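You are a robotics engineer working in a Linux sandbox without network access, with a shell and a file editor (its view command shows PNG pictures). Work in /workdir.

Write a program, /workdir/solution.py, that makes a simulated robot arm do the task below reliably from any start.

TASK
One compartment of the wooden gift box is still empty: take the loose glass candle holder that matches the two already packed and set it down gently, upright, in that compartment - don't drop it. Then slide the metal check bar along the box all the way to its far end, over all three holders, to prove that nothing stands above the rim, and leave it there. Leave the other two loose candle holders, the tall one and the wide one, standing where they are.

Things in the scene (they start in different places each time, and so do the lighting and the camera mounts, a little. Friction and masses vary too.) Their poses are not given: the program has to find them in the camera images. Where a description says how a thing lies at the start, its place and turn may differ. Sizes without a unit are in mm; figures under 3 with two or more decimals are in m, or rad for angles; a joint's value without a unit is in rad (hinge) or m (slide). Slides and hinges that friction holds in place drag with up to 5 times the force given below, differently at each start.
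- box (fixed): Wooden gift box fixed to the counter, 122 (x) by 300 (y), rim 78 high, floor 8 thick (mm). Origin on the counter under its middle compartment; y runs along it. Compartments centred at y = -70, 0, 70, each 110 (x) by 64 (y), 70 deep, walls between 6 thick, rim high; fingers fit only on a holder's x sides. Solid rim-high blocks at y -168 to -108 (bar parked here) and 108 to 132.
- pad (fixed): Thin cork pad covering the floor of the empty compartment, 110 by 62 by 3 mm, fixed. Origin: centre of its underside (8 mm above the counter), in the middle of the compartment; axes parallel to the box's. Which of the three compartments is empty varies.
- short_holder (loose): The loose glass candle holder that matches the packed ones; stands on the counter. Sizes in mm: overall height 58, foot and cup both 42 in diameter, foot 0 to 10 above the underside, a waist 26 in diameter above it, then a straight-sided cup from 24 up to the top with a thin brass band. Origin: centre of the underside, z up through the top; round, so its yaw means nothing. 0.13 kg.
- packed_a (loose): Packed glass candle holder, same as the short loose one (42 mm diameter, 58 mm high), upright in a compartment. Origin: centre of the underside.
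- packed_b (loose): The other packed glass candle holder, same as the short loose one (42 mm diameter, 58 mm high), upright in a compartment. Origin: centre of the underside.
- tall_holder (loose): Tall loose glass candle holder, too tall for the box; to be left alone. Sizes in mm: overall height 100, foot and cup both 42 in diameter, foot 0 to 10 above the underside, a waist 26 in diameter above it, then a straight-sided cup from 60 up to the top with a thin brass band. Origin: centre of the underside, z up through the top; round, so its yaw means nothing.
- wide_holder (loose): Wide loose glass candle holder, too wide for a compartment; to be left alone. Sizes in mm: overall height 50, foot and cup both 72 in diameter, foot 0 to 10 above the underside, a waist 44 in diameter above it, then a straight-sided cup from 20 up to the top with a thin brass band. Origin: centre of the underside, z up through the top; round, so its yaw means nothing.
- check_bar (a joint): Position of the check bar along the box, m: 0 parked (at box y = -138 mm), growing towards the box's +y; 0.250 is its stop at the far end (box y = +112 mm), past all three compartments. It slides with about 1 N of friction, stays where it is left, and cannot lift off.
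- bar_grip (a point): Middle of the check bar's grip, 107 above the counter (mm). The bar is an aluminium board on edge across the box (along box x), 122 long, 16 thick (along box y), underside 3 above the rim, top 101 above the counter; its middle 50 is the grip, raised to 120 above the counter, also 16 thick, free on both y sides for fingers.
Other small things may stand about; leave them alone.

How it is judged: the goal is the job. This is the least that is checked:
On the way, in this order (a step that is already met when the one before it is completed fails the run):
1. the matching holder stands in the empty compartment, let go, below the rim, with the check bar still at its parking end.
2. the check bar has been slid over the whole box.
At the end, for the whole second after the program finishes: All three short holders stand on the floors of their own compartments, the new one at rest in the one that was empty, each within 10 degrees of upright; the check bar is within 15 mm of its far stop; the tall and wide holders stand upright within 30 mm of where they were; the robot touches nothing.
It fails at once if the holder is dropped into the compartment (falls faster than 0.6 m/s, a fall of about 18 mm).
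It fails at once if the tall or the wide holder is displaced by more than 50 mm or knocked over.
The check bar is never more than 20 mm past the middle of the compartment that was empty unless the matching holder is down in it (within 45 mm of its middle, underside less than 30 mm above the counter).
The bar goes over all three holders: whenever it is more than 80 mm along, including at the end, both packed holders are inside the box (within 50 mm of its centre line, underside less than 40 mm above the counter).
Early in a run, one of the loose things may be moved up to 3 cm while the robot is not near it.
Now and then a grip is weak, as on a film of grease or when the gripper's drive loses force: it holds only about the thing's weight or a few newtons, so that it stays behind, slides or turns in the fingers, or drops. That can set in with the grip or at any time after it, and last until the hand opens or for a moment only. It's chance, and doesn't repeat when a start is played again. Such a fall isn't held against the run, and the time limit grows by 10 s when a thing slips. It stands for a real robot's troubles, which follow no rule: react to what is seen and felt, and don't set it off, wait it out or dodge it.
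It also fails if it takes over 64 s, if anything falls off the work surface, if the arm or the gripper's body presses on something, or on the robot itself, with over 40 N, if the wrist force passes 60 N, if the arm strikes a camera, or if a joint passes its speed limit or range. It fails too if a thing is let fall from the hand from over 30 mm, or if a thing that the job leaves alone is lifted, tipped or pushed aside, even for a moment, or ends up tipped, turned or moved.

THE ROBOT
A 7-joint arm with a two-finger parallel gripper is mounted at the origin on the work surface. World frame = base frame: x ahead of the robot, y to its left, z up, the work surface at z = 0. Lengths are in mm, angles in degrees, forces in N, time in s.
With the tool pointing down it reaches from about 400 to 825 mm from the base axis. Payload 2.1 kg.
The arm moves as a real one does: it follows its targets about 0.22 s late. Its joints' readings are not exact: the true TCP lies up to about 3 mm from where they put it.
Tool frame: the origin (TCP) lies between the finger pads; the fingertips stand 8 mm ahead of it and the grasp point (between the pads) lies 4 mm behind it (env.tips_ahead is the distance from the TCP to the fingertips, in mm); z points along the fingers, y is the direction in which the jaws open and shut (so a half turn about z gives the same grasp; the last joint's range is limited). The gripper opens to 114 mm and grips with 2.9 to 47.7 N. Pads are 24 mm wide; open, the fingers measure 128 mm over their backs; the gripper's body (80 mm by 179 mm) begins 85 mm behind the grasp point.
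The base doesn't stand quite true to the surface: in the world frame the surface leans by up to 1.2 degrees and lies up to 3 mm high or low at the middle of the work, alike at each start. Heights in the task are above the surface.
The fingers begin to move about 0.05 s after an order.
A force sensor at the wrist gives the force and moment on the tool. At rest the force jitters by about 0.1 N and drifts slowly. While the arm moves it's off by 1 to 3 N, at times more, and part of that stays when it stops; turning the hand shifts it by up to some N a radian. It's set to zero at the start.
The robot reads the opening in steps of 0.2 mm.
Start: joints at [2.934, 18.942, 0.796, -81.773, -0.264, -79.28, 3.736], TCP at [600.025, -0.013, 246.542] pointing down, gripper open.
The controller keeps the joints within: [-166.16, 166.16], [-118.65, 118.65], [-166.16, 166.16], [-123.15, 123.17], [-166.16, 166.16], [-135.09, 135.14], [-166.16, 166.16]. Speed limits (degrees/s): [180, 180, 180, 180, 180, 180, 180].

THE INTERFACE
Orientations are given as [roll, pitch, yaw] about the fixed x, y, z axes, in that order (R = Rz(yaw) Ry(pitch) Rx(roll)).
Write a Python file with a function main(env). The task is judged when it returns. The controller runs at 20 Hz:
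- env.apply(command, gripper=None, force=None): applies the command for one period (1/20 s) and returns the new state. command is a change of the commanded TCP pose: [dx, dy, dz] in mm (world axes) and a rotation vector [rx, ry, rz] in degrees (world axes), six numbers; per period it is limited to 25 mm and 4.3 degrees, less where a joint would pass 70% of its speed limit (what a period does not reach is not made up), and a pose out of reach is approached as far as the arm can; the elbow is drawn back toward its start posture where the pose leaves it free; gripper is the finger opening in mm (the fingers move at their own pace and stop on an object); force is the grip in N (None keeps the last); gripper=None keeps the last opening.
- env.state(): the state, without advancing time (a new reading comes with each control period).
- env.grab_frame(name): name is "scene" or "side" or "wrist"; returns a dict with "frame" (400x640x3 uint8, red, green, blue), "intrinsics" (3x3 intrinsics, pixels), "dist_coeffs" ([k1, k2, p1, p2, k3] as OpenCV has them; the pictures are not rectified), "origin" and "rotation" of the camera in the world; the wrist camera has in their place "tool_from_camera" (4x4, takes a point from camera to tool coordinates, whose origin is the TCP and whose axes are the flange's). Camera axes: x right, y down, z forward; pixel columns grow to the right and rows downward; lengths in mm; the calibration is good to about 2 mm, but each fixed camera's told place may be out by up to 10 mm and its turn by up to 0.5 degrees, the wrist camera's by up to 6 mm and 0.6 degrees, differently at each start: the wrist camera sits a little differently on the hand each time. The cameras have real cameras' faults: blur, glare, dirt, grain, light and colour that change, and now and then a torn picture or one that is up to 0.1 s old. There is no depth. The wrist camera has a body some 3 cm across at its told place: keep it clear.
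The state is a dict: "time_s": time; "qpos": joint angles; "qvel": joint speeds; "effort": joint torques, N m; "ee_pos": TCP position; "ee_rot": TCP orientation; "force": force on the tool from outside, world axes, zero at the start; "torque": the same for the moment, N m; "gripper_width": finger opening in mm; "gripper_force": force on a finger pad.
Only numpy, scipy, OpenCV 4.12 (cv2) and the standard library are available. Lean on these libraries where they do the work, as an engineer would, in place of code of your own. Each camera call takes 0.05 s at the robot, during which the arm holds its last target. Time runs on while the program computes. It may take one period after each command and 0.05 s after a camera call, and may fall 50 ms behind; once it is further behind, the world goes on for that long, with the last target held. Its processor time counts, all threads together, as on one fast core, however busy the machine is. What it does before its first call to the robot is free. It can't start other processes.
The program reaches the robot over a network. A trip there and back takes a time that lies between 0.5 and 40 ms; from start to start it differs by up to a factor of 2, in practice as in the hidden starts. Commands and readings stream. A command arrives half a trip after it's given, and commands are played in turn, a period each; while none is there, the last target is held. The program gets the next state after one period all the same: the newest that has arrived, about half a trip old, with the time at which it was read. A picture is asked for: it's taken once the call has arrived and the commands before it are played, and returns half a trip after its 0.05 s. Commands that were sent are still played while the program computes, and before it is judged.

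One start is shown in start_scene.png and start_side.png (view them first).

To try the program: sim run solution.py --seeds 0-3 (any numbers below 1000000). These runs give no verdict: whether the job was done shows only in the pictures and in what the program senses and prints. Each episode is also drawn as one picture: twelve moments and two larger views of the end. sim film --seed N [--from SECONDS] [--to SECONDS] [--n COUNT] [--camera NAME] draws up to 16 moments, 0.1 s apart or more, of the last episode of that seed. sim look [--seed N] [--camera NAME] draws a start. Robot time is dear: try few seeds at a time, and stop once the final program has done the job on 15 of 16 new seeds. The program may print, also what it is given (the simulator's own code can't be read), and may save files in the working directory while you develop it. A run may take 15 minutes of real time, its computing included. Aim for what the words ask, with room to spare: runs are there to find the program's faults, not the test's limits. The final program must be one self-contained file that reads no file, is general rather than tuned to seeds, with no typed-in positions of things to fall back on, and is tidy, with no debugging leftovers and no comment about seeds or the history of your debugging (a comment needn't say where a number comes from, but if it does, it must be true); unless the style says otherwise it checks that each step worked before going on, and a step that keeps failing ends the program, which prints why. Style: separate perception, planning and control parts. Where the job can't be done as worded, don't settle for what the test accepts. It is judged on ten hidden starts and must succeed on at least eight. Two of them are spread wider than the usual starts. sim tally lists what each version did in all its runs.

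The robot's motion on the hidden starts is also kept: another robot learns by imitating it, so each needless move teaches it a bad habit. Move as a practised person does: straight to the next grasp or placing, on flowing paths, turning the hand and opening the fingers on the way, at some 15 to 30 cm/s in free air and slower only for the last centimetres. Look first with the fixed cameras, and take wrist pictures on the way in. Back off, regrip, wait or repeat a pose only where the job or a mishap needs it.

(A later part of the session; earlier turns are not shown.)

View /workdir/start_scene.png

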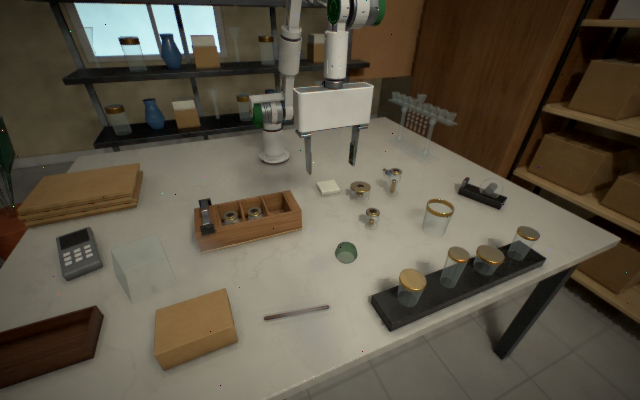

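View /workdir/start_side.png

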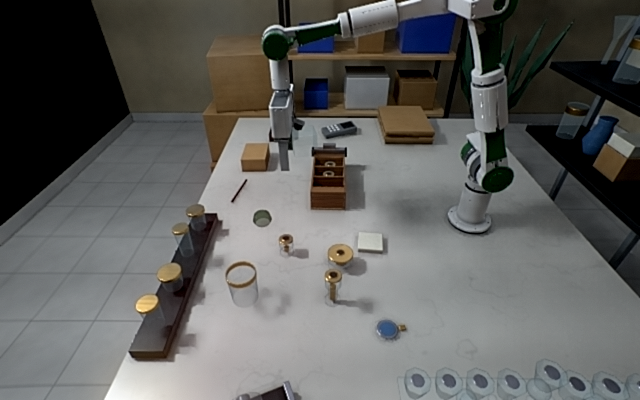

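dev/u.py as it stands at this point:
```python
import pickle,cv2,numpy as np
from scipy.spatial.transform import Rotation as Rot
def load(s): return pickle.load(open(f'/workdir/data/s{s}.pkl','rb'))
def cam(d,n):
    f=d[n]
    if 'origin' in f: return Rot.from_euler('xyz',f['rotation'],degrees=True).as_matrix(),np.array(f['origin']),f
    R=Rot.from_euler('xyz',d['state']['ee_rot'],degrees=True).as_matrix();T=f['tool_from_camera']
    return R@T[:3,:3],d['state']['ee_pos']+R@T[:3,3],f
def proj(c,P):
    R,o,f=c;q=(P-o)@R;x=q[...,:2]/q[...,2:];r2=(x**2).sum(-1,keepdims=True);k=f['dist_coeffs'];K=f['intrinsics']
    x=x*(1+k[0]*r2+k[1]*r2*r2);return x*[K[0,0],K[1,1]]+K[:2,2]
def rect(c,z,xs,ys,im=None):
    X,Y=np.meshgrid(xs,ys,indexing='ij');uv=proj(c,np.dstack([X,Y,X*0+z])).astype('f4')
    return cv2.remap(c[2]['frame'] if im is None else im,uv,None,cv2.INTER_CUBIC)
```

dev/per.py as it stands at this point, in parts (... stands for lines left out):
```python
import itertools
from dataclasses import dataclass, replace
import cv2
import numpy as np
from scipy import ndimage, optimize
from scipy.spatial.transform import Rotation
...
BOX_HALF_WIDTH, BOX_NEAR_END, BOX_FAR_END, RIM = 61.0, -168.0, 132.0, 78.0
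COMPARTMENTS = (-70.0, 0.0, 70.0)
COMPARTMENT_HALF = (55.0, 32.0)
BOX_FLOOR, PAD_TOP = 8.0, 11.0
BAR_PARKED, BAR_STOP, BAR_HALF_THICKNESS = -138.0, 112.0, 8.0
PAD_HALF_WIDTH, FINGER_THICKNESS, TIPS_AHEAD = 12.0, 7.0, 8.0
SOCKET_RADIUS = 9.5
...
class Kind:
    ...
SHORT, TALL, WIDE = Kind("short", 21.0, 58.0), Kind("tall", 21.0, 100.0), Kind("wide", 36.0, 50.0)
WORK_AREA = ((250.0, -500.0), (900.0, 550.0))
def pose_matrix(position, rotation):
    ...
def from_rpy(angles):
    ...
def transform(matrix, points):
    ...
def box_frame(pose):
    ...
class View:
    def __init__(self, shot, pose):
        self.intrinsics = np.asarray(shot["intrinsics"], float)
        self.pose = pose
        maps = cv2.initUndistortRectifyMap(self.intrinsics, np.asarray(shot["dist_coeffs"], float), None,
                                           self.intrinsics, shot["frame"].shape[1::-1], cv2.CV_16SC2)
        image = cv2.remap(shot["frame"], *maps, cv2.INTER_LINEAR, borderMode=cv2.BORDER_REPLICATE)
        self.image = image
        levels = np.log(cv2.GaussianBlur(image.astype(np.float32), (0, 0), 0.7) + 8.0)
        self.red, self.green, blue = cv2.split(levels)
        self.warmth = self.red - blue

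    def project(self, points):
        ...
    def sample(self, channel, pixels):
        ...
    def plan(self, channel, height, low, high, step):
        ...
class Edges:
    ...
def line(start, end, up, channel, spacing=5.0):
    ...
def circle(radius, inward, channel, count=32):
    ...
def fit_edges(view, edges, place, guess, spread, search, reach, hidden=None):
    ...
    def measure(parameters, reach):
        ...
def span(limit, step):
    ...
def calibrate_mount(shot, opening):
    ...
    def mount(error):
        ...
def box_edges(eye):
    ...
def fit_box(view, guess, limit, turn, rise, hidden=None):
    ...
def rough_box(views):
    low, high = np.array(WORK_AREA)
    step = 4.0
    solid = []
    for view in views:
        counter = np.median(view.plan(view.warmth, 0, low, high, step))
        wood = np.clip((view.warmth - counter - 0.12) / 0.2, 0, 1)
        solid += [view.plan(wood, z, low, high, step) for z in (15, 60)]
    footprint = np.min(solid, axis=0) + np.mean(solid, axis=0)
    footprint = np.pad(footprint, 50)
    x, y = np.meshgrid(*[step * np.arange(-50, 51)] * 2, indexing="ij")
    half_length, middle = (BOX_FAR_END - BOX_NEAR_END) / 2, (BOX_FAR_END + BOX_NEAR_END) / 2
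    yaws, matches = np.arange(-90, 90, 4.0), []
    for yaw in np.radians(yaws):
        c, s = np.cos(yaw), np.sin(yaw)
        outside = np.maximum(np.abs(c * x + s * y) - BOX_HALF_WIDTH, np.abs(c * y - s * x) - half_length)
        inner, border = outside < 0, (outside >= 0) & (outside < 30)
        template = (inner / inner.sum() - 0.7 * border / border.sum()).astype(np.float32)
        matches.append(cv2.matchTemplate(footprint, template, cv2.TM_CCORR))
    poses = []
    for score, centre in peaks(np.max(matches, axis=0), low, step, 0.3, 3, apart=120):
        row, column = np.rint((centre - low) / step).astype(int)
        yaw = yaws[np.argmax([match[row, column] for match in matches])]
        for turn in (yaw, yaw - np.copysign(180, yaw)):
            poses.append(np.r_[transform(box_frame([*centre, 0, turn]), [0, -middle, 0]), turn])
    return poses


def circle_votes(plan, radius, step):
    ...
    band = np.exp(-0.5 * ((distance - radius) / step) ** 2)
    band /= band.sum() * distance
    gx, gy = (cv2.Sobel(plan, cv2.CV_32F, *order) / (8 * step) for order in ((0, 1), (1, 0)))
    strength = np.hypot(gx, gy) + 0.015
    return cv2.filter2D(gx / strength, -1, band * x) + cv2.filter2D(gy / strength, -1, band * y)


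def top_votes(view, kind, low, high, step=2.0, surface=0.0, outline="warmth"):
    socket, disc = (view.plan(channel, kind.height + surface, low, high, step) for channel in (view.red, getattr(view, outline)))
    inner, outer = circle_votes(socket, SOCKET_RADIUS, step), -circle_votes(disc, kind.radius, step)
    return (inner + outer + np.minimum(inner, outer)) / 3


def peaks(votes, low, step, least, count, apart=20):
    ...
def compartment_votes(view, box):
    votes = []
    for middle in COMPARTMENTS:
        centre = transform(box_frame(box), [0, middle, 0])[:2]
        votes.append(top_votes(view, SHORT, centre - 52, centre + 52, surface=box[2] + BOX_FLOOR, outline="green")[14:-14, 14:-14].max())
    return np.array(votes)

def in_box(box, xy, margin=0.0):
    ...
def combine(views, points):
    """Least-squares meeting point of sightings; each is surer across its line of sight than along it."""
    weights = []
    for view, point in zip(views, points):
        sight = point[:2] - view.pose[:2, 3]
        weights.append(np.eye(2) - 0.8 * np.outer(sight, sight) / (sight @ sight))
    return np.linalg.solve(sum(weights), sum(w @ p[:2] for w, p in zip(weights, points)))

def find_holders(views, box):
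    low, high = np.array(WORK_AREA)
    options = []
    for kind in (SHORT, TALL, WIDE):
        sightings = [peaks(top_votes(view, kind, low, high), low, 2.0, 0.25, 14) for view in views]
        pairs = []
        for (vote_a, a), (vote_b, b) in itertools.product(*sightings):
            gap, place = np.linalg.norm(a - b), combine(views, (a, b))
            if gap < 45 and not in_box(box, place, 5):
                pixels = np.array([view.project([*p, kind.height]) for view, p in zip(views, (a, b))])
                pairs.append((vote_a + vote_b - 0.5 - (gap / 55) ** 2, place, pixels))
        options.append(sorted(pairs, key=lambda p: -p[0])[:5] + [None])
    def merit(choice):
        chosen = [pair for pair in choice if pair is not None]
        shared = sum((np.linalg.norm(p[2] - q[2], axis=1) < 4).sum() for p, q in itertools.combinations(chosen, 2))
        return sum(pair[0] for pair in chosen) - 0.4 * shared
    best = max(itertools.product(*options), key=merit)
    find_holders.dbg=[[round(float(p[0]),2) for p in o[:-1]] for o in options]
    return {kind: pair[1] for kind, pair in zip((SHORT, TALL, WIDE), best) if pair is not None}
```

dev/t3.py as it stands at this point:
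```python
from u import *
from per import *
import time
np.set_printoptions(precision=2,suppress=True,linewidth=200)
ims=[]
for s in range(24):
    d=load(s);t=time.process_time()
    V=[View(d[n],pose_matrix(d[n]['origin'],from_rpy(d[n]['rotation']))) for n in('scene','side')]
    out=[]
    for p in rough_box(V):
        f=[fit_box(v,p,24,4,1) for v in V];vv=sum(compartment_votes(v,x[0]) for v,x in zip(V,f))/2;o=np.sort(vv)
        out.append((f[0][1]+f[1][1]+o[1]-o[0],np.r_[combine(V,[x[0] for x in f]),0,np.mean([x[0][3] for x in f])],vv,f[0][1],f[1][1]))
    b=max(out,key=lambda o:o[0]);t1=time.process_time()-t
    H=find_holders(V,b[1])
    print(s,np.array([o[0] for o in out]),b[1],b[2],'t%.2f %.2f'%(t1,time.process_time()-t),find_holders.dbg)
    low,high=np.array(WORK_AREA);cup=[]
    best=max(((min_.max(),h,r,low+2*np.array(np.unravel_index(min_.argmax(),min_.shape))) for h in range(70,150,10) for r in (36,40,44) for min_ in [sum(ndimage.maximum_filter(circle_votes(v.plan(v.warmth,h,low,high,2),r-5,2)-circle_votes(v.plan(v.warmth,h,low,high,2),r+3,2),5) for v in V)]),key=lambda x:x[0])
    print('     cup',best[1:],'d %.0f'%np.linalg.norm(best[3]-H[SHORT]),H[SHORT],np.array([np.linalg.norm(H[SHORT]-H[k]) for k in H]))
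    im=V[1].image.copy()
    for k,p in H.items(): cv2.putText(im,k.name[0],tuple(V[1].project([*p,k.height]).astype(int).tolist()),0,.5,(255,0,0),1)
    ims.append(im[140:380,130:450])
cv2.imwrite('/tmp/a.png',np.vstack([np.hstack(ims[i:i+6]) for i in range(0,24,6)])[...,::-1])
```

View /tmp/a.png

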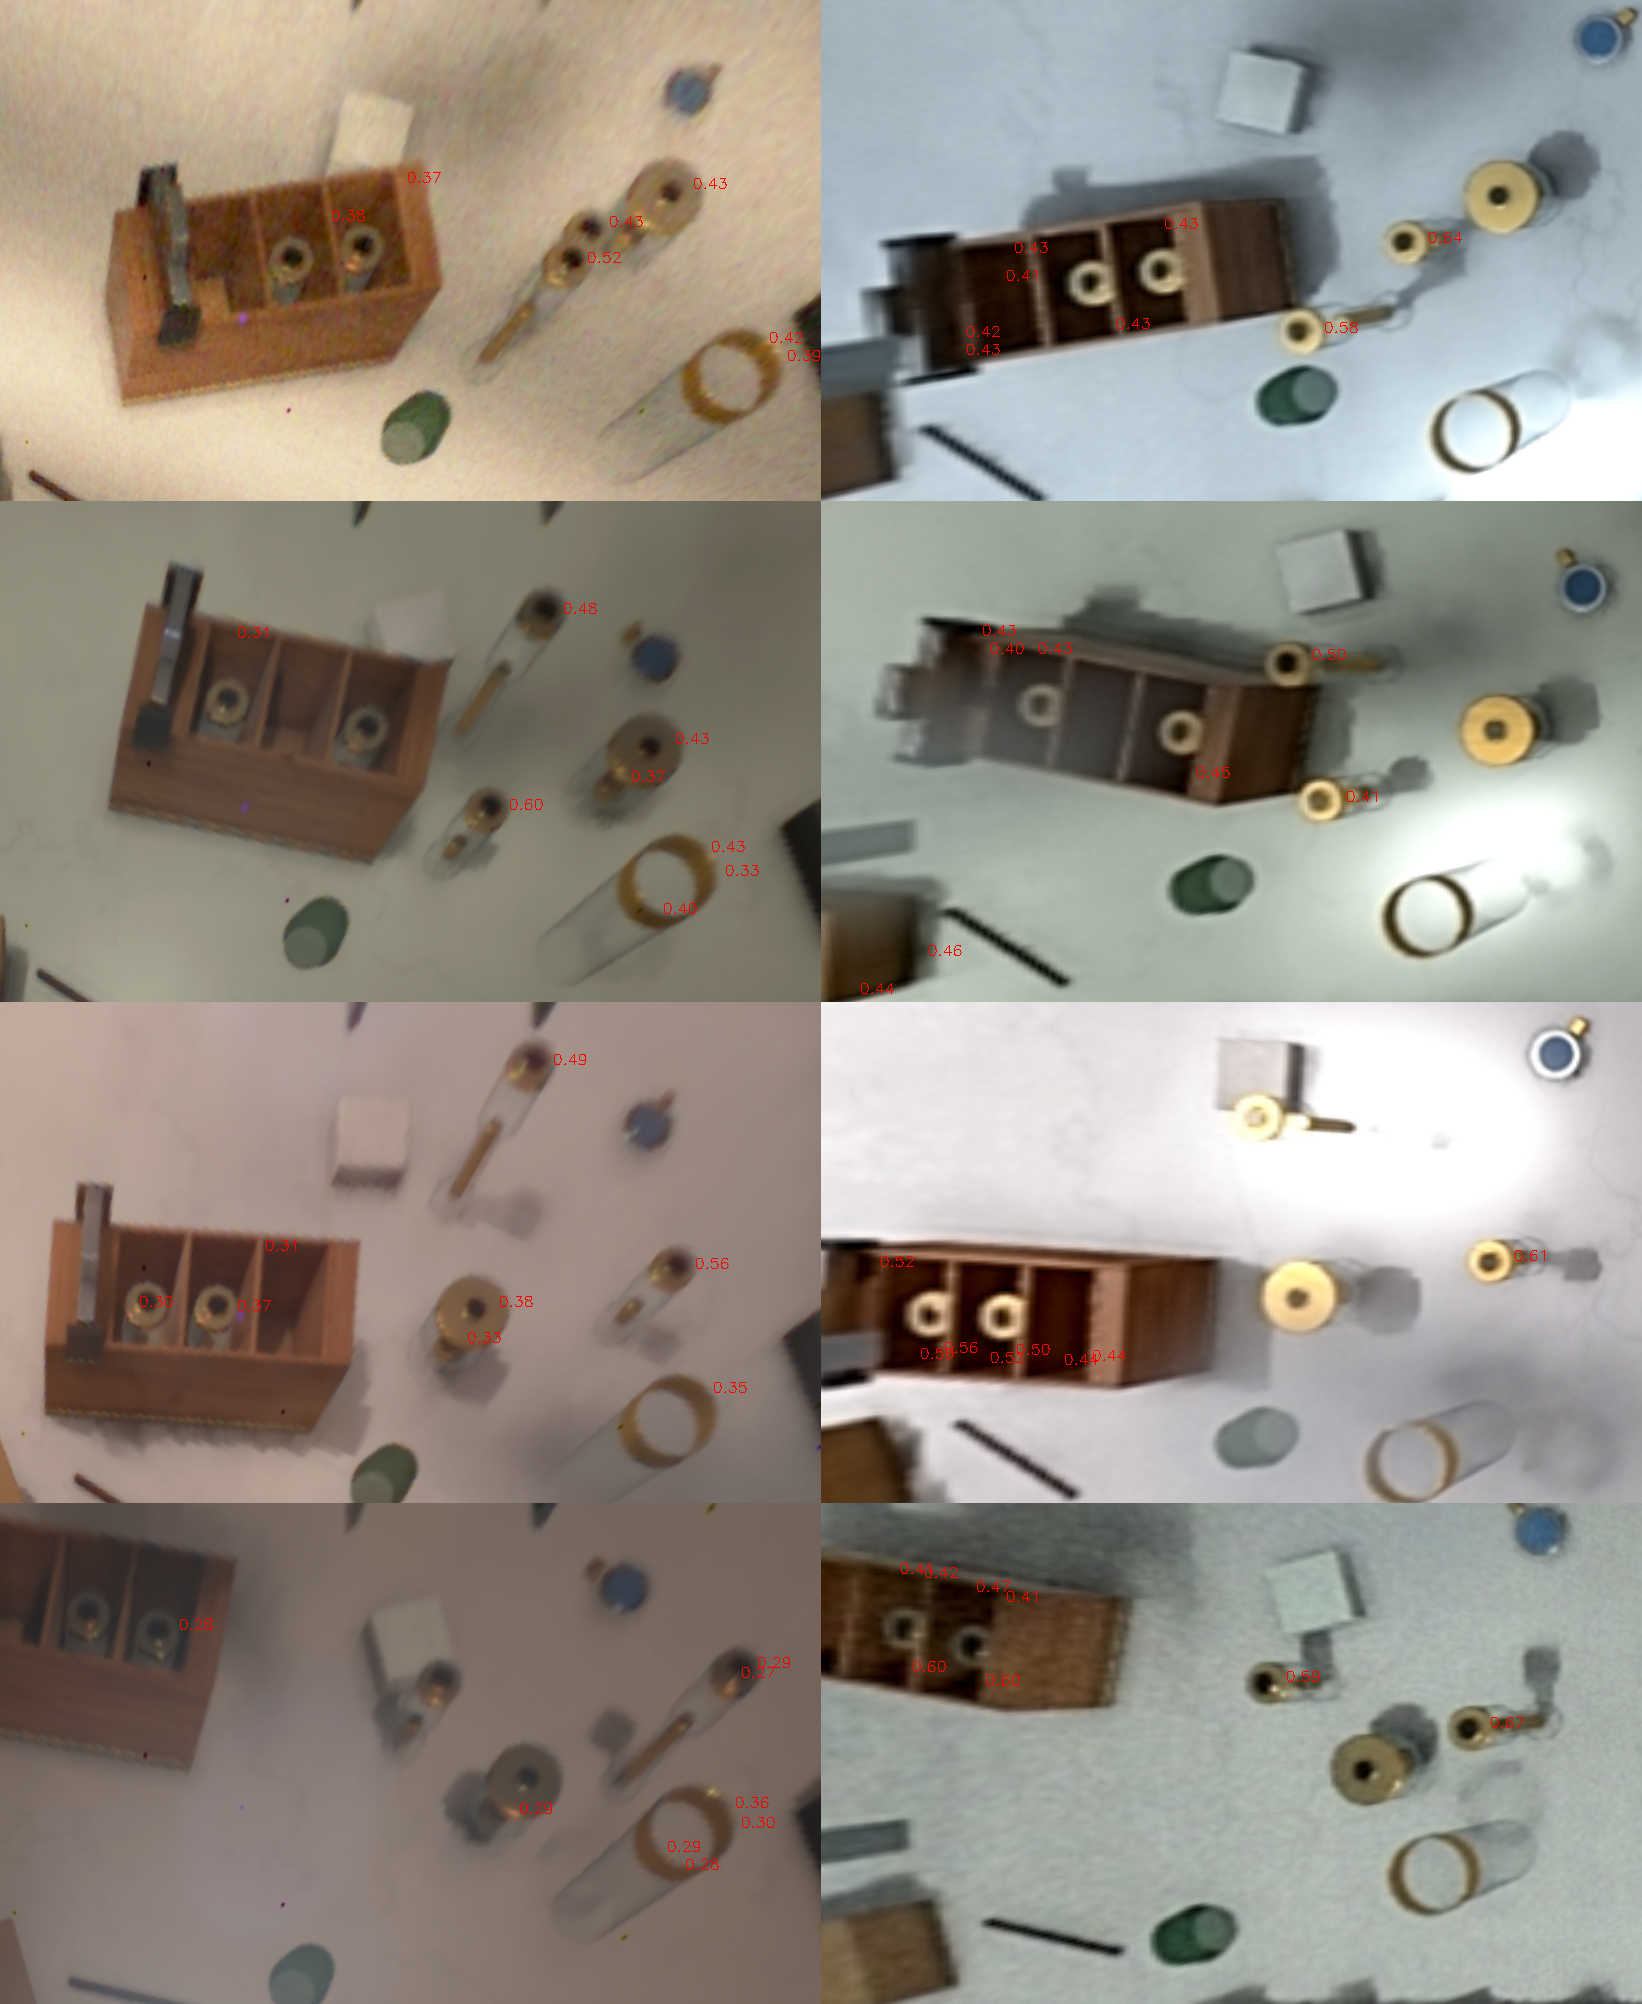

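```bash
cd /workdir/dev; python - <<'E'
s=open('per.py').read()
s=s.replace('''        self.red, self.green, blue = cv2.split(levels)
        self.warmth = self.red - blue''','''        self.red, self.green, self.blue = cv2.split(levels)
        self.warmth = self.red - self.blue''')
s=s.replace('''        for turn in (yaw, yaw - np.copysign(180, yaw)):
            poses.append(np.r_[transform(box_frame([*centre, 0, turn]), [0, -middle, 0]), turn])
''','''        poses += [np.r_[transform(box_frame([*centre, 0, yaw]), [0, shift - middle, 0]), yaw] for shift in (-36, 0, 36)]
''')
a=s.index('def top_votes');b=s.index('def peaks')
s=s[:a]+'''def top_votes(view, kind, low, high, step=2.0, surface=0.0, packed=False):
    def votes(channel, radius):
        return circle_votes(view.plan(channel, kind.height + surface, low, high, step), radius, step)
    inner = votes(view.green, SOCKET_RADIUS)
    if packed:
        outer = -votes(view.green, kind.radius)
    else:
        outer = np.maximum(votes(view.blue, kind.radius), -votes(view.warmth, kind.radius))
    return (inner + outer + np.minimum(inner, outer)) / 3


'''+s[b:]
s=s.replace('outline="green"','packed=True').replace('+ 0.015','+ 0.008')
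a=s.index('def find_holders')
s=s[:a]+'''
def find_box(views):
    def judge(guess):
        fits = [fit_box(view, guess, 24, 4, 1) for view in views]
        poses = [fit[0] for fit in fits]
        votes = np.mean([compartment_votes(view, pose) for view, pose in zip(views, poses)], axis=0)
        merit = np.mean([fit[1] for fit in fits]) + np.median(votes) - votes.min() - np.linalg.norm((poses[0] - poses[1])[:2]) / 400
        return merit, np.r_[combine(views, poses), 0, np.mean(poses, axis=0)[3]], votes
    best = max(map(judge, rough_box(views)), key=lambda j: j[0])
    turned = judge(best[1] - [0, 0, 0, np.copysign(180, best[1][3])])
    print(best[0],turned[0])
    return best

def long_stem(view, xy, kind):
    """How clearly a brass stem runs on from 55 to 85 mm under a top; only the tall holder's does."""
    sight = xy - view.pose[:2, 3]
    across = np.array([-sight[1], sight[0], 0]) / np.linalg.norm(sight)
    axis = np.array([[*xy, kind.height - depth] for depth in range(58, 86, 3)])
    blue = view.sample(view.blue, view.project(axis[:, None] + np.arange(-14, 15, 2.0)[:, None] * across))
    profile = np.nan_to_num(np.median(blue, axis=0))
    return np.clip((min(profile[:3].max(), profile[-3:].max()) - profile[5:-5].min()) / 0.25, 0, 1)

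def find_holders(views, box):
    low, high = np.array(WORK_AREA)
    options = []
    for kind in (SHORT, TALL, WIDE):
        sightings = []
        for view in views:
            tops = [top for top in peaks(top_votes(view, kind, low, high), low, 2.0, 0.2, 60) if not in_box(box, top[1])][:10]
            weight = {SHORT: -0.15, TALL: 0.15, WIDE: 0.0}[kind]
            sightings.append([(vote - 0.25 + weight * (long_stem(view, xy, kind) - 0.4), xy) for vote, xy in tops])
        pairs = []
        for (vote_a, a), (vote_b, b) in itertools.product(*sightings):
            gap = np.linalg.norm(a - b)
            if gap < 45:
                pixels = np.array([view.project([*p, kind.height]) for view, p in zip(views, (a, b))])
                pairs.append((vote_a + vote_b - (gap / 60) ** 2, combine(views, (a, b)), pixels))
        for index, view in enumerate(views):
            for vote, xy in sightings[index][:3]:
                pixels = np.full((2, 2), np.nan)
                pixels[index] = view.project([*xy, kind.height])
                pairs.append((vote - 0.1, xy, pixels))
        options.append(sorted(pairs, key=lambda p: -p[0])[:6] + [None])
    def merit(choice):
        chosen = [pair for pair in choice if pair is not None]
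        shared = sum((np.linalg.norm(p[2] - q[2], axis=1) < 4).sum() for p, q in itertools.combinations(chosen, 2))
        return sum(pair[0] for pair in chosen) - 0.4 * shared
    ranked=sorted(itertools.product(*options), key=merit,reverse=True)
    best = ranked[0]
    alt=next(c for c in ranked if c[0] is None or np.linalg.norm(c[0][1]-best[0][1])>30)
    find_holders.dbg=[round(float(p[0]),2) if p else None for p in best],'margin %.2f'%(merit(best)-merit(alt))
    return {kind: pair[1] for kind, pair in zip((SHORT, TALL, WIDE), best) if pair is not None}
'''
open('per.py','w').write(s)
E
cat > t3.py <<'E'
from u import *
from per import *
import time
np.set_printoptions(precision=2,suppress=True,linewidth=200)
ims=[]
for s in range(24):
    d=load(s);t=time.process_time()
    V=[View(d[n],pose_matrix(d[n]['origin'],from_rpy(d[n]['rotation']))) for n in('scene','side')]
    b=find_box(V);t1=time.process_time()-t
    H=find_holders(V,b[1])
    print(s,b[1],b[2],'t%.2f %.2f'%(t1,time.process_time()-t),find_holders.dbg,H[SHORT],np.array([[long_stem(v,H[k],k) for v in V] for k in(SHORT,TALL) if k in H]).ravel())
    im=V[1].image.copy()
    for k,p in H.items(): cv2.putText(im,k.name[0],tuple(V[1].project([*p,k.height]).astype(int).tolist()),0,.5,(255,0,0),1)
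    ims.append(im[140:380,130:450])
cv2.imwrite('/tmp/a.png',np.vstack([np.hstack(ims[i:i+6]) for i in range(0,24,6)])[...,::-1])
E
OMP_NUM_THREADS=1 python t3.py
```

View /tmp/a.png

```text
1.1898560606752593 1.0922062544665727
0 [ 448.48 -157.36    0.    -11.56] [0.8  0.32 0.8 ] t0.34 0.66 ([0.95, 1.04, 0.8], 'margin 0.59') [660.24 114.82] [0.13 0.04 1.   1.  ]
1.2027535568104972 1.0284998335253295
1 [ 597.74 -159.82    0.     12.  ] [0.7  0.82 0.23] t0.36 0.68 ([1.07, 1.17, 0.97], 'margin 0.65') [548.81 419.63] [0. 0. 1. 1.]
1.15526042286198 1.13465147267406
2 [487.24 -25.     0.   -10.33] [0.25 0.8  0.82] t0.30 0.62 ([1.06, 0.53, 0.88], 'margin 0.66') [513.67 453.6 ] [0. 1. 1. 0.]
1.230655473020618 0.756825739989907
3 [ 573.57 -204.07    0.      1.12] [0.13 0.77 0.73] t0.42 0.75 ([1.11, 1.26, 0.89], 'margin 0.70') [371.09 272.53] [0.27 0.   1.   1.  ]
1.3479955115462847 1.1445094257735562
4 [ 533.04 -160.01    0.    -10.32] [0.8  0.83 0.21] t0.30 0.63 ([1.15, 1.19, 0.92], 'margin 0.74') [524.66  98.5 ] [0.   0.14 1.   1.  ]
1.0795592646850583 0.9519048183908368
5 [524.4    5.55   0.    -6.18] [0.81 0.32 0.8 ] t0.31 0.63 ([1.14, 1.12, 0.9], 'margin 0.82') [664.12 191.09] [0.28 0.01 1.   1.  ]
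1.1705258946160517 0.9663551606116474
6 [ 447.68 -199.87    0.     -3.23] [0.28 0.79 0.63] t0.30 0.63 ([1.19, 1.23, 0.92], 'margin 0.80') [485.64 309.56] [0. 0. 1. 1.]
1.3941569311107713 1.1884424031770382
7 [ 491.47 -169.95    0.     -7.15] [0.2  0.79 0.79] t0.31 0.64 ([1.06, 1.2, 0.9], 'margin 0.70') [477.52 137.8 ] [0.15 0.23 1.   1.  ]
1.1740957574790134 1.0134450419726113
8 [ 537.79 -183.51    0.      7.19] [0.22 0.83 0.78] t0.33 0.65 ([0.98, 0.95, 0.82], 'margin 0.56') [594.12 251.33] [0.   0.22 1.   1.  ]
0.9042735097952467 0.8131333706746662
9 [ 465.98 -254.43    0.      7.05] [0.73 0.3  0.69] t0.30 0.63 ([0.85, 1.07, 0.84], 'margin 0.40') [520.82 298.33] [0.1  0.94 1.   1.  ]
1.318737339911892 1.1261303646154008
10 [638.35 -60.34   0.    -8.46] [0.24 0.84 0.74] t0.32 0.64 ([0.9, 1.11, 0.99], 'margin 0.47') [372.26 311.21] [0.65 0.23 1.   1.  ]
1.249313148374929 1.1446465994708084
11 [ 582.26 -113.27    0.    -11.51] [0.82 0.84 0.24] t0.31 0.63 ([1.18, 1.24, 0.9], 'margin 0.80') [516.65 105.94] [0.   0.14 1.   1.  ]
1.3489851444676637 1.2487685106884017
12 [618.24 -91.35   0.    -7.86] [0.78 0.83 0.08] t0.31 0.64 ([0.87, 1.03, 0.75], 'margin 0.87') [420.62 141.13] [0.   0.19 1.   1.  ]
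1.1733312160802876 0.9767095550560188
13 [ 565.83 -106.38    0.     -5.72] [0.83 0.33 0.82] t0.32 0.65 ([1.07, 1.19, 0.94], 'margin 1.07') [614.47 247.52] [0.41 0.04 1.   1.  ]
1.1615488316609899 0.7629864045765837
14 [577.65 -18.19   0.     9.46] [0.33 0.82 0.81] t0.32 0.65 ([0.85, 1.0, 0.96], 'margin 0.50') [537.45 280.41] [0.85 0.62 1.   1.  ]
1.3184765095020843 1.0867402964032584
15 [516.31  -5.16   0.   -11.51] [0.78 0.22 0.8 ] t0.31 0.63 ([0.49, 0.57, 0.86], 'margin 0.10') [606. 188.] [0.14 0.85 1.   0.13]
1.282626742187059 1.1064773398713887
16 [613.64 -90.44   0.    -3.85] [0.8  0.84 0.21] t0.30 0.62 ([0.96, 0.53, 0.75], 'margin 0.61') [559.81 376.82] [0.08 1.   1.   1.  ]
1.306407823171784 1.1387504685171548
17 [ 516.05 -144.76    0.     -4.08] [0.82 0.83 0.23] t0.31 0.63 ([0.94, 1.19, 0.84], 'margin 0.61') [640.88 208.45] [1.   0.19 1.   1.  ]
1.3664075816962202 1.158502893149537
18 [ 479.96 -135.6     0.    -10.63] [0.81 0.81 0.22] t0.31 0.62 ([0.87, 0.94, 0.88], 'margin 0.50') [511.6  290.16] [0.02 1.   1.   1.  ]
1.2871612398646244 1.1030940154345878
19 [ 418.41 -195.94    0.    -11.46] [0.75 0.79 0.15] t0.31 0.63 ([0.83, 0.91, 0.58], 'margin 0.45') [579.65 222.73] [0.04 0.03 1.   1.  ]
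1.2783437803976916 1.0893718084025996
20 [ 473.37 -116.04    0.      0.48] [0.22 0.84 0.81] t0.32 0.65 ([1.17, 1.29, 1.08], 'margin 0.77') [555.16  98.53] [0.16 0.05 1.   1.  ]
1.2386208835805217 1.0579828468763763
21 [ 419.11 -213.28    0.    -10.49] [0.23 0.72 0.66] t0.31 0.64 ([1.06, 1.15, 0.86], 'margin 0.90') [477.45 141.88] [0.1  0.35 1.   1.  ]
1.3420161353872164 0.8519858120077947
22 [ 488.32 -124.6     0.      4.13] [0.81 0.18 0.82] t0.32 0.64 ([1.09, 0.98, 0.87], 'margin 0.67') [566.04 294.96] [0.07 0.01 1.   1.  ]
1.1563784352920363 1.001553813784712
23 [489.66 -40.81   0.   -10.02] [0.77 0.77 0.23] t0.32 0.65 ([1.08, 0.46, 1.01], 'margin 0.71') [438.49 350.4 ] [0. 0. 1. 1.]
```

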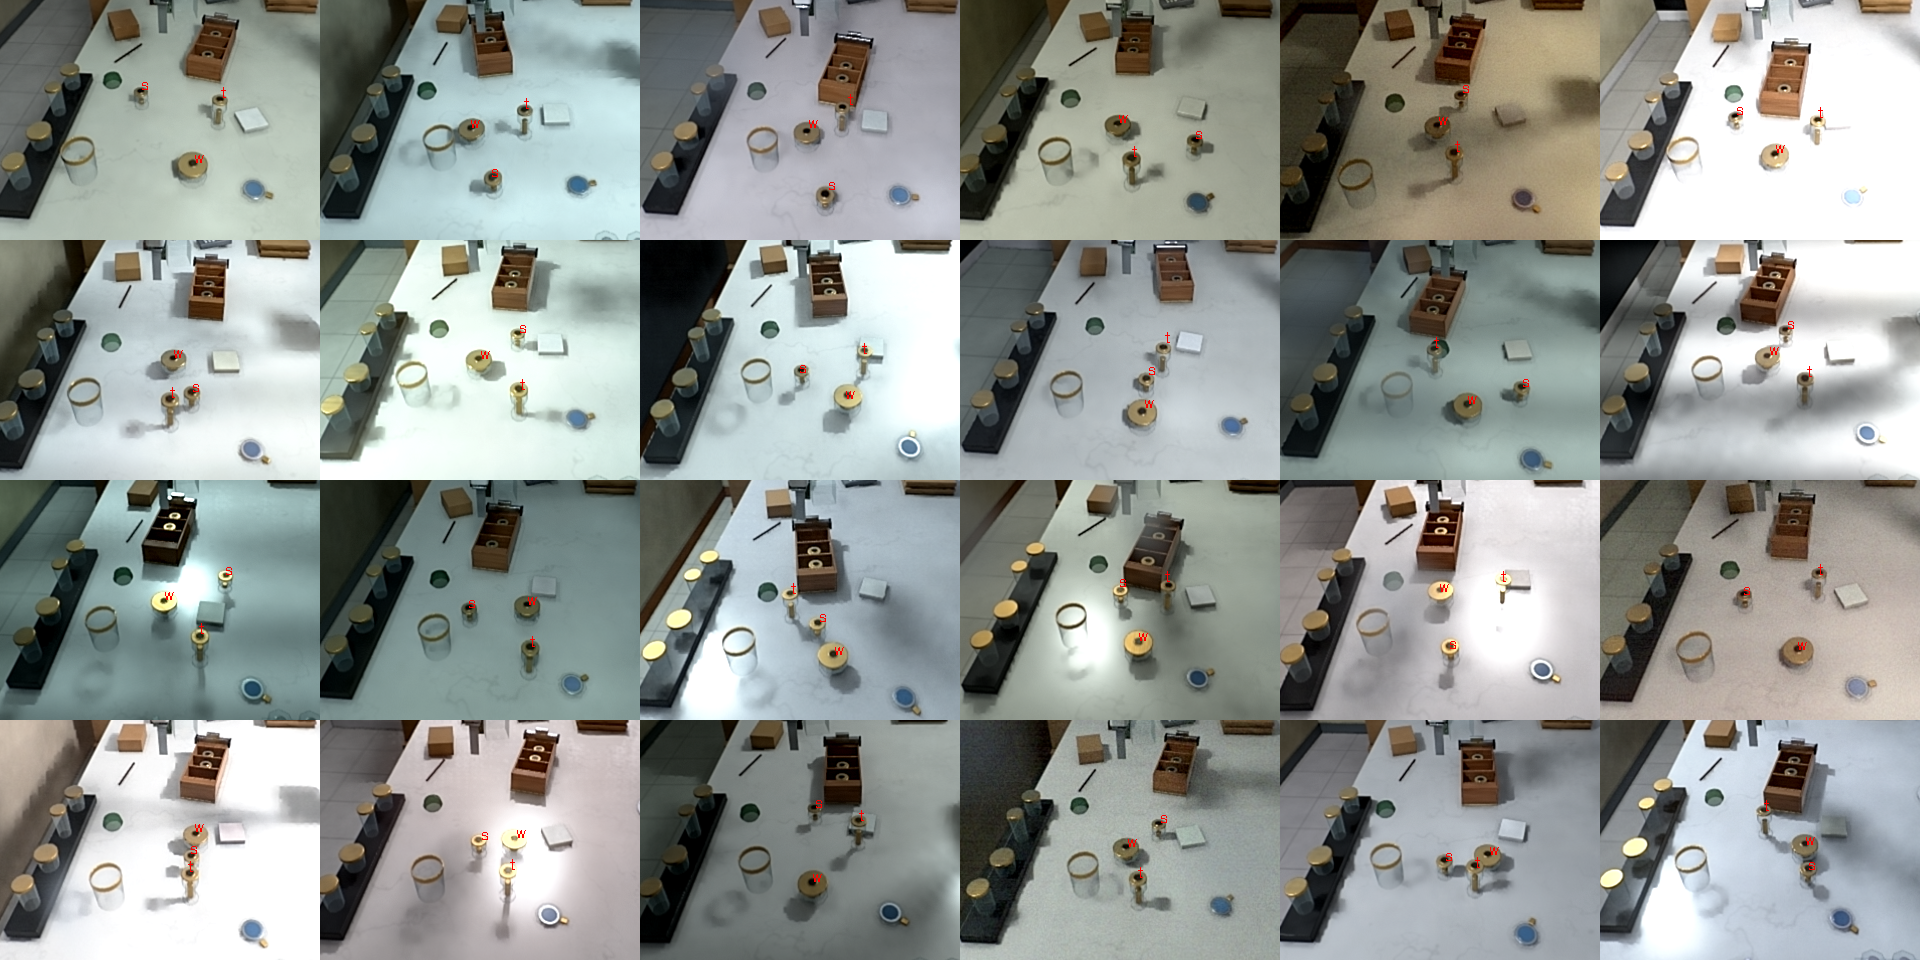

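```bash
cd /workdir; cat > dev/dyn.py <<'E'
import pickle, numpy as np
def main(env):
    L=[];F=[];c=np.zeros(6)
    def go(d,T,grab=(),**k):
        nonlocal c
        n=int(T*20);u=np.arange(n+1)/n;s=np.diff(u**3*(10-15*u+6*u*u))
        for i,a in enumerate(s):
            st=env.apply(np.array(d)*a,**k);c=c+np.array(d)*a;L.append((c,st))
            if i in grab:
                b=env.state();f=env.grab_frame('wrist');F.append((b,f,env.state(),len(L)))
    z=[0]*6
    go(z,.3,grab=(4,))
    go([60,115,-110,0,0,85],2.0,gripper=66);go(z,1,grab=(18,))
    go([0,-60,0,0,0,0],1.0,grab=(8,12,16));go(z,1,grab=(18,))
    go([-210,-150,30,0,0,0],1.5);go(z,1,grab=(18,))
    pickle.dump((L,F),open('data/dyn.pkl','wb'))
E
sim run dev/dyn.py --seeds 0; cd dev; python - <<'E'
from u import *
from per import *
np.set_printoptions(precision=2,suppress=True,linewidth=200)
L,F=pickle.load(open('../data/dyn.pkl','rb'))
p0=L[0][1]['ee_pos']
for i,(c,s) in enumerate(L):
    if i%3==0: print(i,'%.3f'%s['time_s'],c[[0,1,2,5]],s['ee_pos']-p0,s['ee_rot'],s['force'],s['gripper_width'])
for b,f,a,n in F:
    T=pose_matrix(a['ee_pos'],from_rpy(a['ee_rot']))@calibrate_mount(F[0][1],113.6);v=View(f,T)
    low=np.array([620,70.]);print(n,b['time_s'],a['time_s'],b['ee_pos'],a['ee_pos'],peaks(top_votes(v,SHORT,low,low+90,1.),low,1.,.3,1))
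cv2.imwrite('/tmp/a.png',np.vstack([np.hstack([f[1]['frame'] for f in F[i:i+3]]) for i in(1,4)])[...,::-1])
E
```

View /tmp/a.png

```text
seed 0: ran (9.8 s)
  peaks (forces smoothed over 0.04 s; joint_speed as a share of its limit): {'wrist_N': 0.73, 'joint_speed': 0.36}
seed 0 drawn, picture: /workdir/pics/film_27_0.png
1 run
0 0.033 [0. 0. 0. 0.] [0. 0. 0.] [-179.69    0.06    0.03] [ 0.31 -0.01 -0.01] 113.55999999999999
3 0.183 [0. 0. 0. 0.] [0.01 0.04 0.01] [-179.7     0.06    0.04] [0.08 0.15 0.11] 113.55999999999999
6 0.433 [ 0.01  0.02 -0.02  0.01] [-0.   -0.01 -0.01] [-179.69    0.06    0.03] [-0.14 -0.18 -0.07] 113.55999999999999
9 0.583 [ 0.51  0.98 -0.94  0.73] [ 0.   -0.02 -0.01] [-179.69    0.06    0.03] [-0.23 -0.07 -0.32] 104.208
12 0.733 [ 2.43  4.66 -4.46  3.44] [-0.03 -0.76  0.06] [-179.81    0.07    0.35] [-0.28 -0.15 -0.26] 84.502
15 0.883 [  6.21  11.9  -11.39   8.8 ] [ 0.59 -0.32  0.09] [-179.95   -0.      1.88] [-0.55 -0.37 -0.07] 67.802
18 1.033 [ 11.86  22.73 -21.75  16.8 ] [ 3.75  5.13 -3.17] [-179.97   -0.09    5.55] [-0.15  0.32  0.56] 66.13199999999999
21 1.183 [ 19.05  36.51 -34.92  26.98] [ 9.64 14.32 -9.77] [179.99  -0.28  11.9 ] [-0.17 -0.36  0.16] 65.96499999999999
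24 1.333 [ 27.19  52.12 -49.85  38.52] [ 16.01  26.82 -20.8 ] [179.95  -0.29  20.63] [-1.72  0.18 -0.23] 65.96499999999999
27 1.483 [ 35.59  68.21 -65.24  50.42] [ 23.49  41.19 -34.4 ] [179.9   -0.27  31.12] [-0.92  0.16  0.39] 65.96499999999999
30 1.633 [ 43.49  83.35 -79.73  61.61] [ 31.63  56.8  -49.27] [179.85  -0.23  42.57] [-1.26 -0.32  0.87] 65.96499999999999
33 1.783 [ 50.22  96.25 -92.06  71.14] [ 39.16  72.33 -64.76] [179.86  -0.15  54.26] [-3.12  0.03 -0.39] 65.96499999999999
36 1.933 [  55.26  105.92 -101.32   78.29] [ 45.6   85.99 -79.78] [179.92  -0.08  64.8 ] [-1.23 -0.53  0.14] 65.96499999999999
39 2.083 [  58.4   111.94 -107.07   82.74] [ 51.35  96.44 -91.28] [179.95  -0.05  73.26] [-2.29 -1.08 -0.13] 65.96499999999999
42 2.233 [  59.77  114.57 -109.59   84.68] [ 55.67 104.54 -99.23] [179.95  -0.06  79.37] [-2.37 -0.71 -0.06] 65.96499999999999
45 2.383 [  60.  115. -110.   85.] [  58.21  109.41 -103.88] [179.95  -0.06  82.96] [-2.52 -1.43 -0.62] 65.96499999999999
48 2.533 [  60.  115. -110.   85.] [  59.81  111.77 -106.13] [179.93  -0.01  84.5 ] [-2.82 -1.45  0.06] 65.96499999999999
51 2.683 [  60.  115. -110.   85.] [  60.35  112.55 -107.18] [179.96  -0.01  84.92] [-2.16 -1.4  -0.25] 65.96499999999999
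54 2.833 [  60.  115. -110.   85.] [  60.52  112.67 -107.63] [179.99  -0.01  85.  ] [-2.09 -1.34 -0.1 ] 65.96499999999999
57 2.983 [  60.  115. -110.   85.] [  60.57  112.75 -107.8 ] [180.    -0.01  85.02] [-2.1  -1.37 -0.06] 65.96499999999999
60 3.133 [  60.  115. -110.   85.] [  60.53  113.42 -107.84] [-180.     -0.04   85.07] [-2.17 -1.38 -0.36] 65.96499999999999
63 3.283 [  60.  115. -110.   85.] [  60.49  113.48 -107.87] [-179.99   -0.03   85.07] [-2.2  -1.42 -0.1 ] 65.96499999999999
66 3.533 [  60.    114.93 -110.     85.  ] [  60.59  112.86 -107.86] [-180.     -0.01   85.01] [-2.18 -1.21 -0.11] 65.96499999999999
69 3.683 [  60.    111.52 -110.     85.  ] [  60.59  112.76 -107.85] [-180.     -0.01   85.01] [-2.23 -1.24 -0.12] 65.96499999999999
72 3.833 [  60.    100.89 -110.     85.  ] [  60.53  111.49 -107.87] [-180.     -0.02   85.05] [-2.22 -1.48  0.04] 65.96499999999999
75 4.075 [  60.   85. -110.   85.] [  61.77  101.56 -107.94] [179.94  -0.07  85.29] [-1.9  -1.34  0.4 ] 65.96499999999999
78 4.225 [  60.     69.11 -110.     85.  ] [  61.71   87.56 -109.08] [-179.95    0.04   84.9 ] [-1.91 -2.05  0.03] 65.96499999999999
81 4.467 [  60.     58.48 -110.     85.  ] [  61.01   69.35 -108.26] [-179.98    0.05   84.88] [-2.18 -1.27 -0.46] 65.96499999999999
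84 4.708 [  60.     55.07 -110.     85.  ] [  60.67   57.44 -107.85] [-179.99    0.02   84.94] [-2.35 -1.71  0.18] 65.96499999999999
87 4.858 [  60.   55. -110.   85.] [  60.61   54.54 -107.82] [-180.     -0.01   84.99] [-2.23 -1.48 -0.29] 65.96499999999999
90 5.008 [  60.   55. -110.   85.] [  60.5    52.73 -107.8 ] [-179.99   -0.02   84.95] [-2.14 -1.4  -0.26] 65.96499999999999
93 5.158 [  60.   55. -110.   85.] [  60.27   51.49 -107.76] [-179.99    0.     84.89] [-2.57 -1.48 -0.29] 65.96499999999999
96 5.308 [  60.   55. -110.   85.] [  59.93   51.93 -107.73] [-179.98   -0.     84.94] [-2.21 -1.44 -0.31] 65.96499999999999
99 5.458 [  60.   55. -110.   85.] [  59.6    52.37 -107.67] [-179.97    0.01   84.98] [-2.4  -1.57 -0.05] 65.96499999999999
102 5.608 [  60.   55. -110.   85.] [  59.61   52.61 -107.32] [-179.99    0.     85.  ] [-2.21 -1.17  0.07] 65.96499999999999
105 5.858 [  60.   55. -110.   85.] [  60.37   52.8  -107.29] [179.96  -0.01  85.01] [-2.16 -1.21 -0.13] 65.96499999999999
108 6.008 [  58.2    53.72 -109.74   85.  ] [  60.48   52.79 -107.66] [179.99  -0.01  85.01] [-2.24 -1.22 -0.09] 65.96499999999999
111 6.158 [  47.84   46.31 -108.26   85.  ] [  60.54   52.42 -107.69] [179.96  -0.03  85.01] [-2.29 -1.11 -0.16] 65.96499999999999
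114 6.308 [  25.75   30.54 -105.11   85.  ] [  55.31   49.33 -108.31] [-179.99   -0.04   85.11] [-2.45 -1.35 -0.32] 65.96499999999999
117 6.458 [  -6.66    7.38 -100.48   85.  ] [  39.33   41.36 -105.62] [-179.97   -0.07   85.37] [-2.05 -0.57 -0.51] 65.96499999999999
120 6.608 [-45. -20. -95.  85.] [  14.13   21.9  -101.21] [179.99   0.    85.35] [-2.31 -1.22 -0.3 ] 65.96499999999999
123 6.758 [-83.34 -47.38 -89.52  85.  ] [-19.16  -3.06 -95.69] [179.97   0.04  85.33] [-2.29 -1.54  0.24] 65.96499999999999
126 6.908 [-115.75  -70.54  -84.89   85.  ] [-56.15 -30.83 -89.82] [179.94   0.07  85.25] [-3.04 -0.73  0.61] 65.96499999999999
129 7.058 [-137.84  -86.31  -81.74   85.  ] [-92.93 -58.26 -84.5 ] [-179.84    0.12   84.98] [-2.6  -1.81  0.55] 65.96499999999999
132 7.208 [-148.2   -93.72  -80.26   85.  ] [-121.77  -77.59  -80.64] [-179.73    0.07   84.91] [-2.85 -1.26  0.19] 65.96499999999999
135 7.358 [-150.  -95.  -80.   85.] [-139.12  -90.48  -78.62] [-179.87    0.04   84.86] [-2.25 -1.49  0.25] 65.96499999999999
138 7.508 [-150.  -95.  -80.   85.] [-147.13  -96.95  -77.94] [-179.93    0.03   84.72] [-2.38 -1.08 -0.18] 65.96499999999999
141 7.658 [-150.  -95.  -80.   85.] [-148.16  -95.14  -77.99] [-179.96   -0.03   85.18] [-2.29 -1.38 -0.15] 65.96499999999999
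144 7.808 [-150.  -95.  -80.   85.] [-148.08  -94.56  -77.99] [179.95  -0.05  85.34] [-1.91 -0.99 -0.34] 65.96499999999999
147 7.958 [-150.  -95.  -80.   85.] [-149.08  -97.44  -77.95] [179.96  -0.03  84.98] [-2.32 -1.42 -0.14] 65.96499999999999
150 8.108 [-150.  -95.  -80.   85.] [-149.22  -97.48  -77.9 ] [179.97  -0.03  84.97] [-1.98 -1.26 -0.12] 65.96499999999999
153 8.258 [-150.  -95.  -80.   85.] [-149.36  -97.71  -77.85] [179.98  -0.02  84.95] [-1.87 -1.3   0.06] 65.96499999999999
5 0.2333 0.3333 [599.43   2.14 244.38] [599.43   2.23 244.38] [(np.float32(0.88782674), array([666., 112.]))]
65 3.3333 3.4333 [659.99 115.37 136.52] [660.03 115.14 136.53] [(np.float32(0.88304585), array([666., 110.]))]
75 3.9333 4.025 [660.14 111.44 136.51] [660.6  108.13 136.46] [(np.float32(0.89234513), array([666., 109.]))]
79 4.225 4.3167 [661.15  89.79 135.31] [660.66  83.4  135.48] [(np.float32(0.9070125), array([665., 102.]))]
83 4.5167 4.6083 [660.24  69.16 136.28] [660.13  64.74 136.42] [(np.float32(0.9016265), array([665., 108.]))]
105 5.7083 5.8083 [659.51  54.96 137.5 ] [659.75  55.01 137.27] [(np.float32(0.8998619), array([668.,  93.]))]
155 8.3083 8.4083 [450.03 -95.52 166.54] [449.98 -95.6  166.55] [(np.float32(0.42474487), array([649.,  72.]))]
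```

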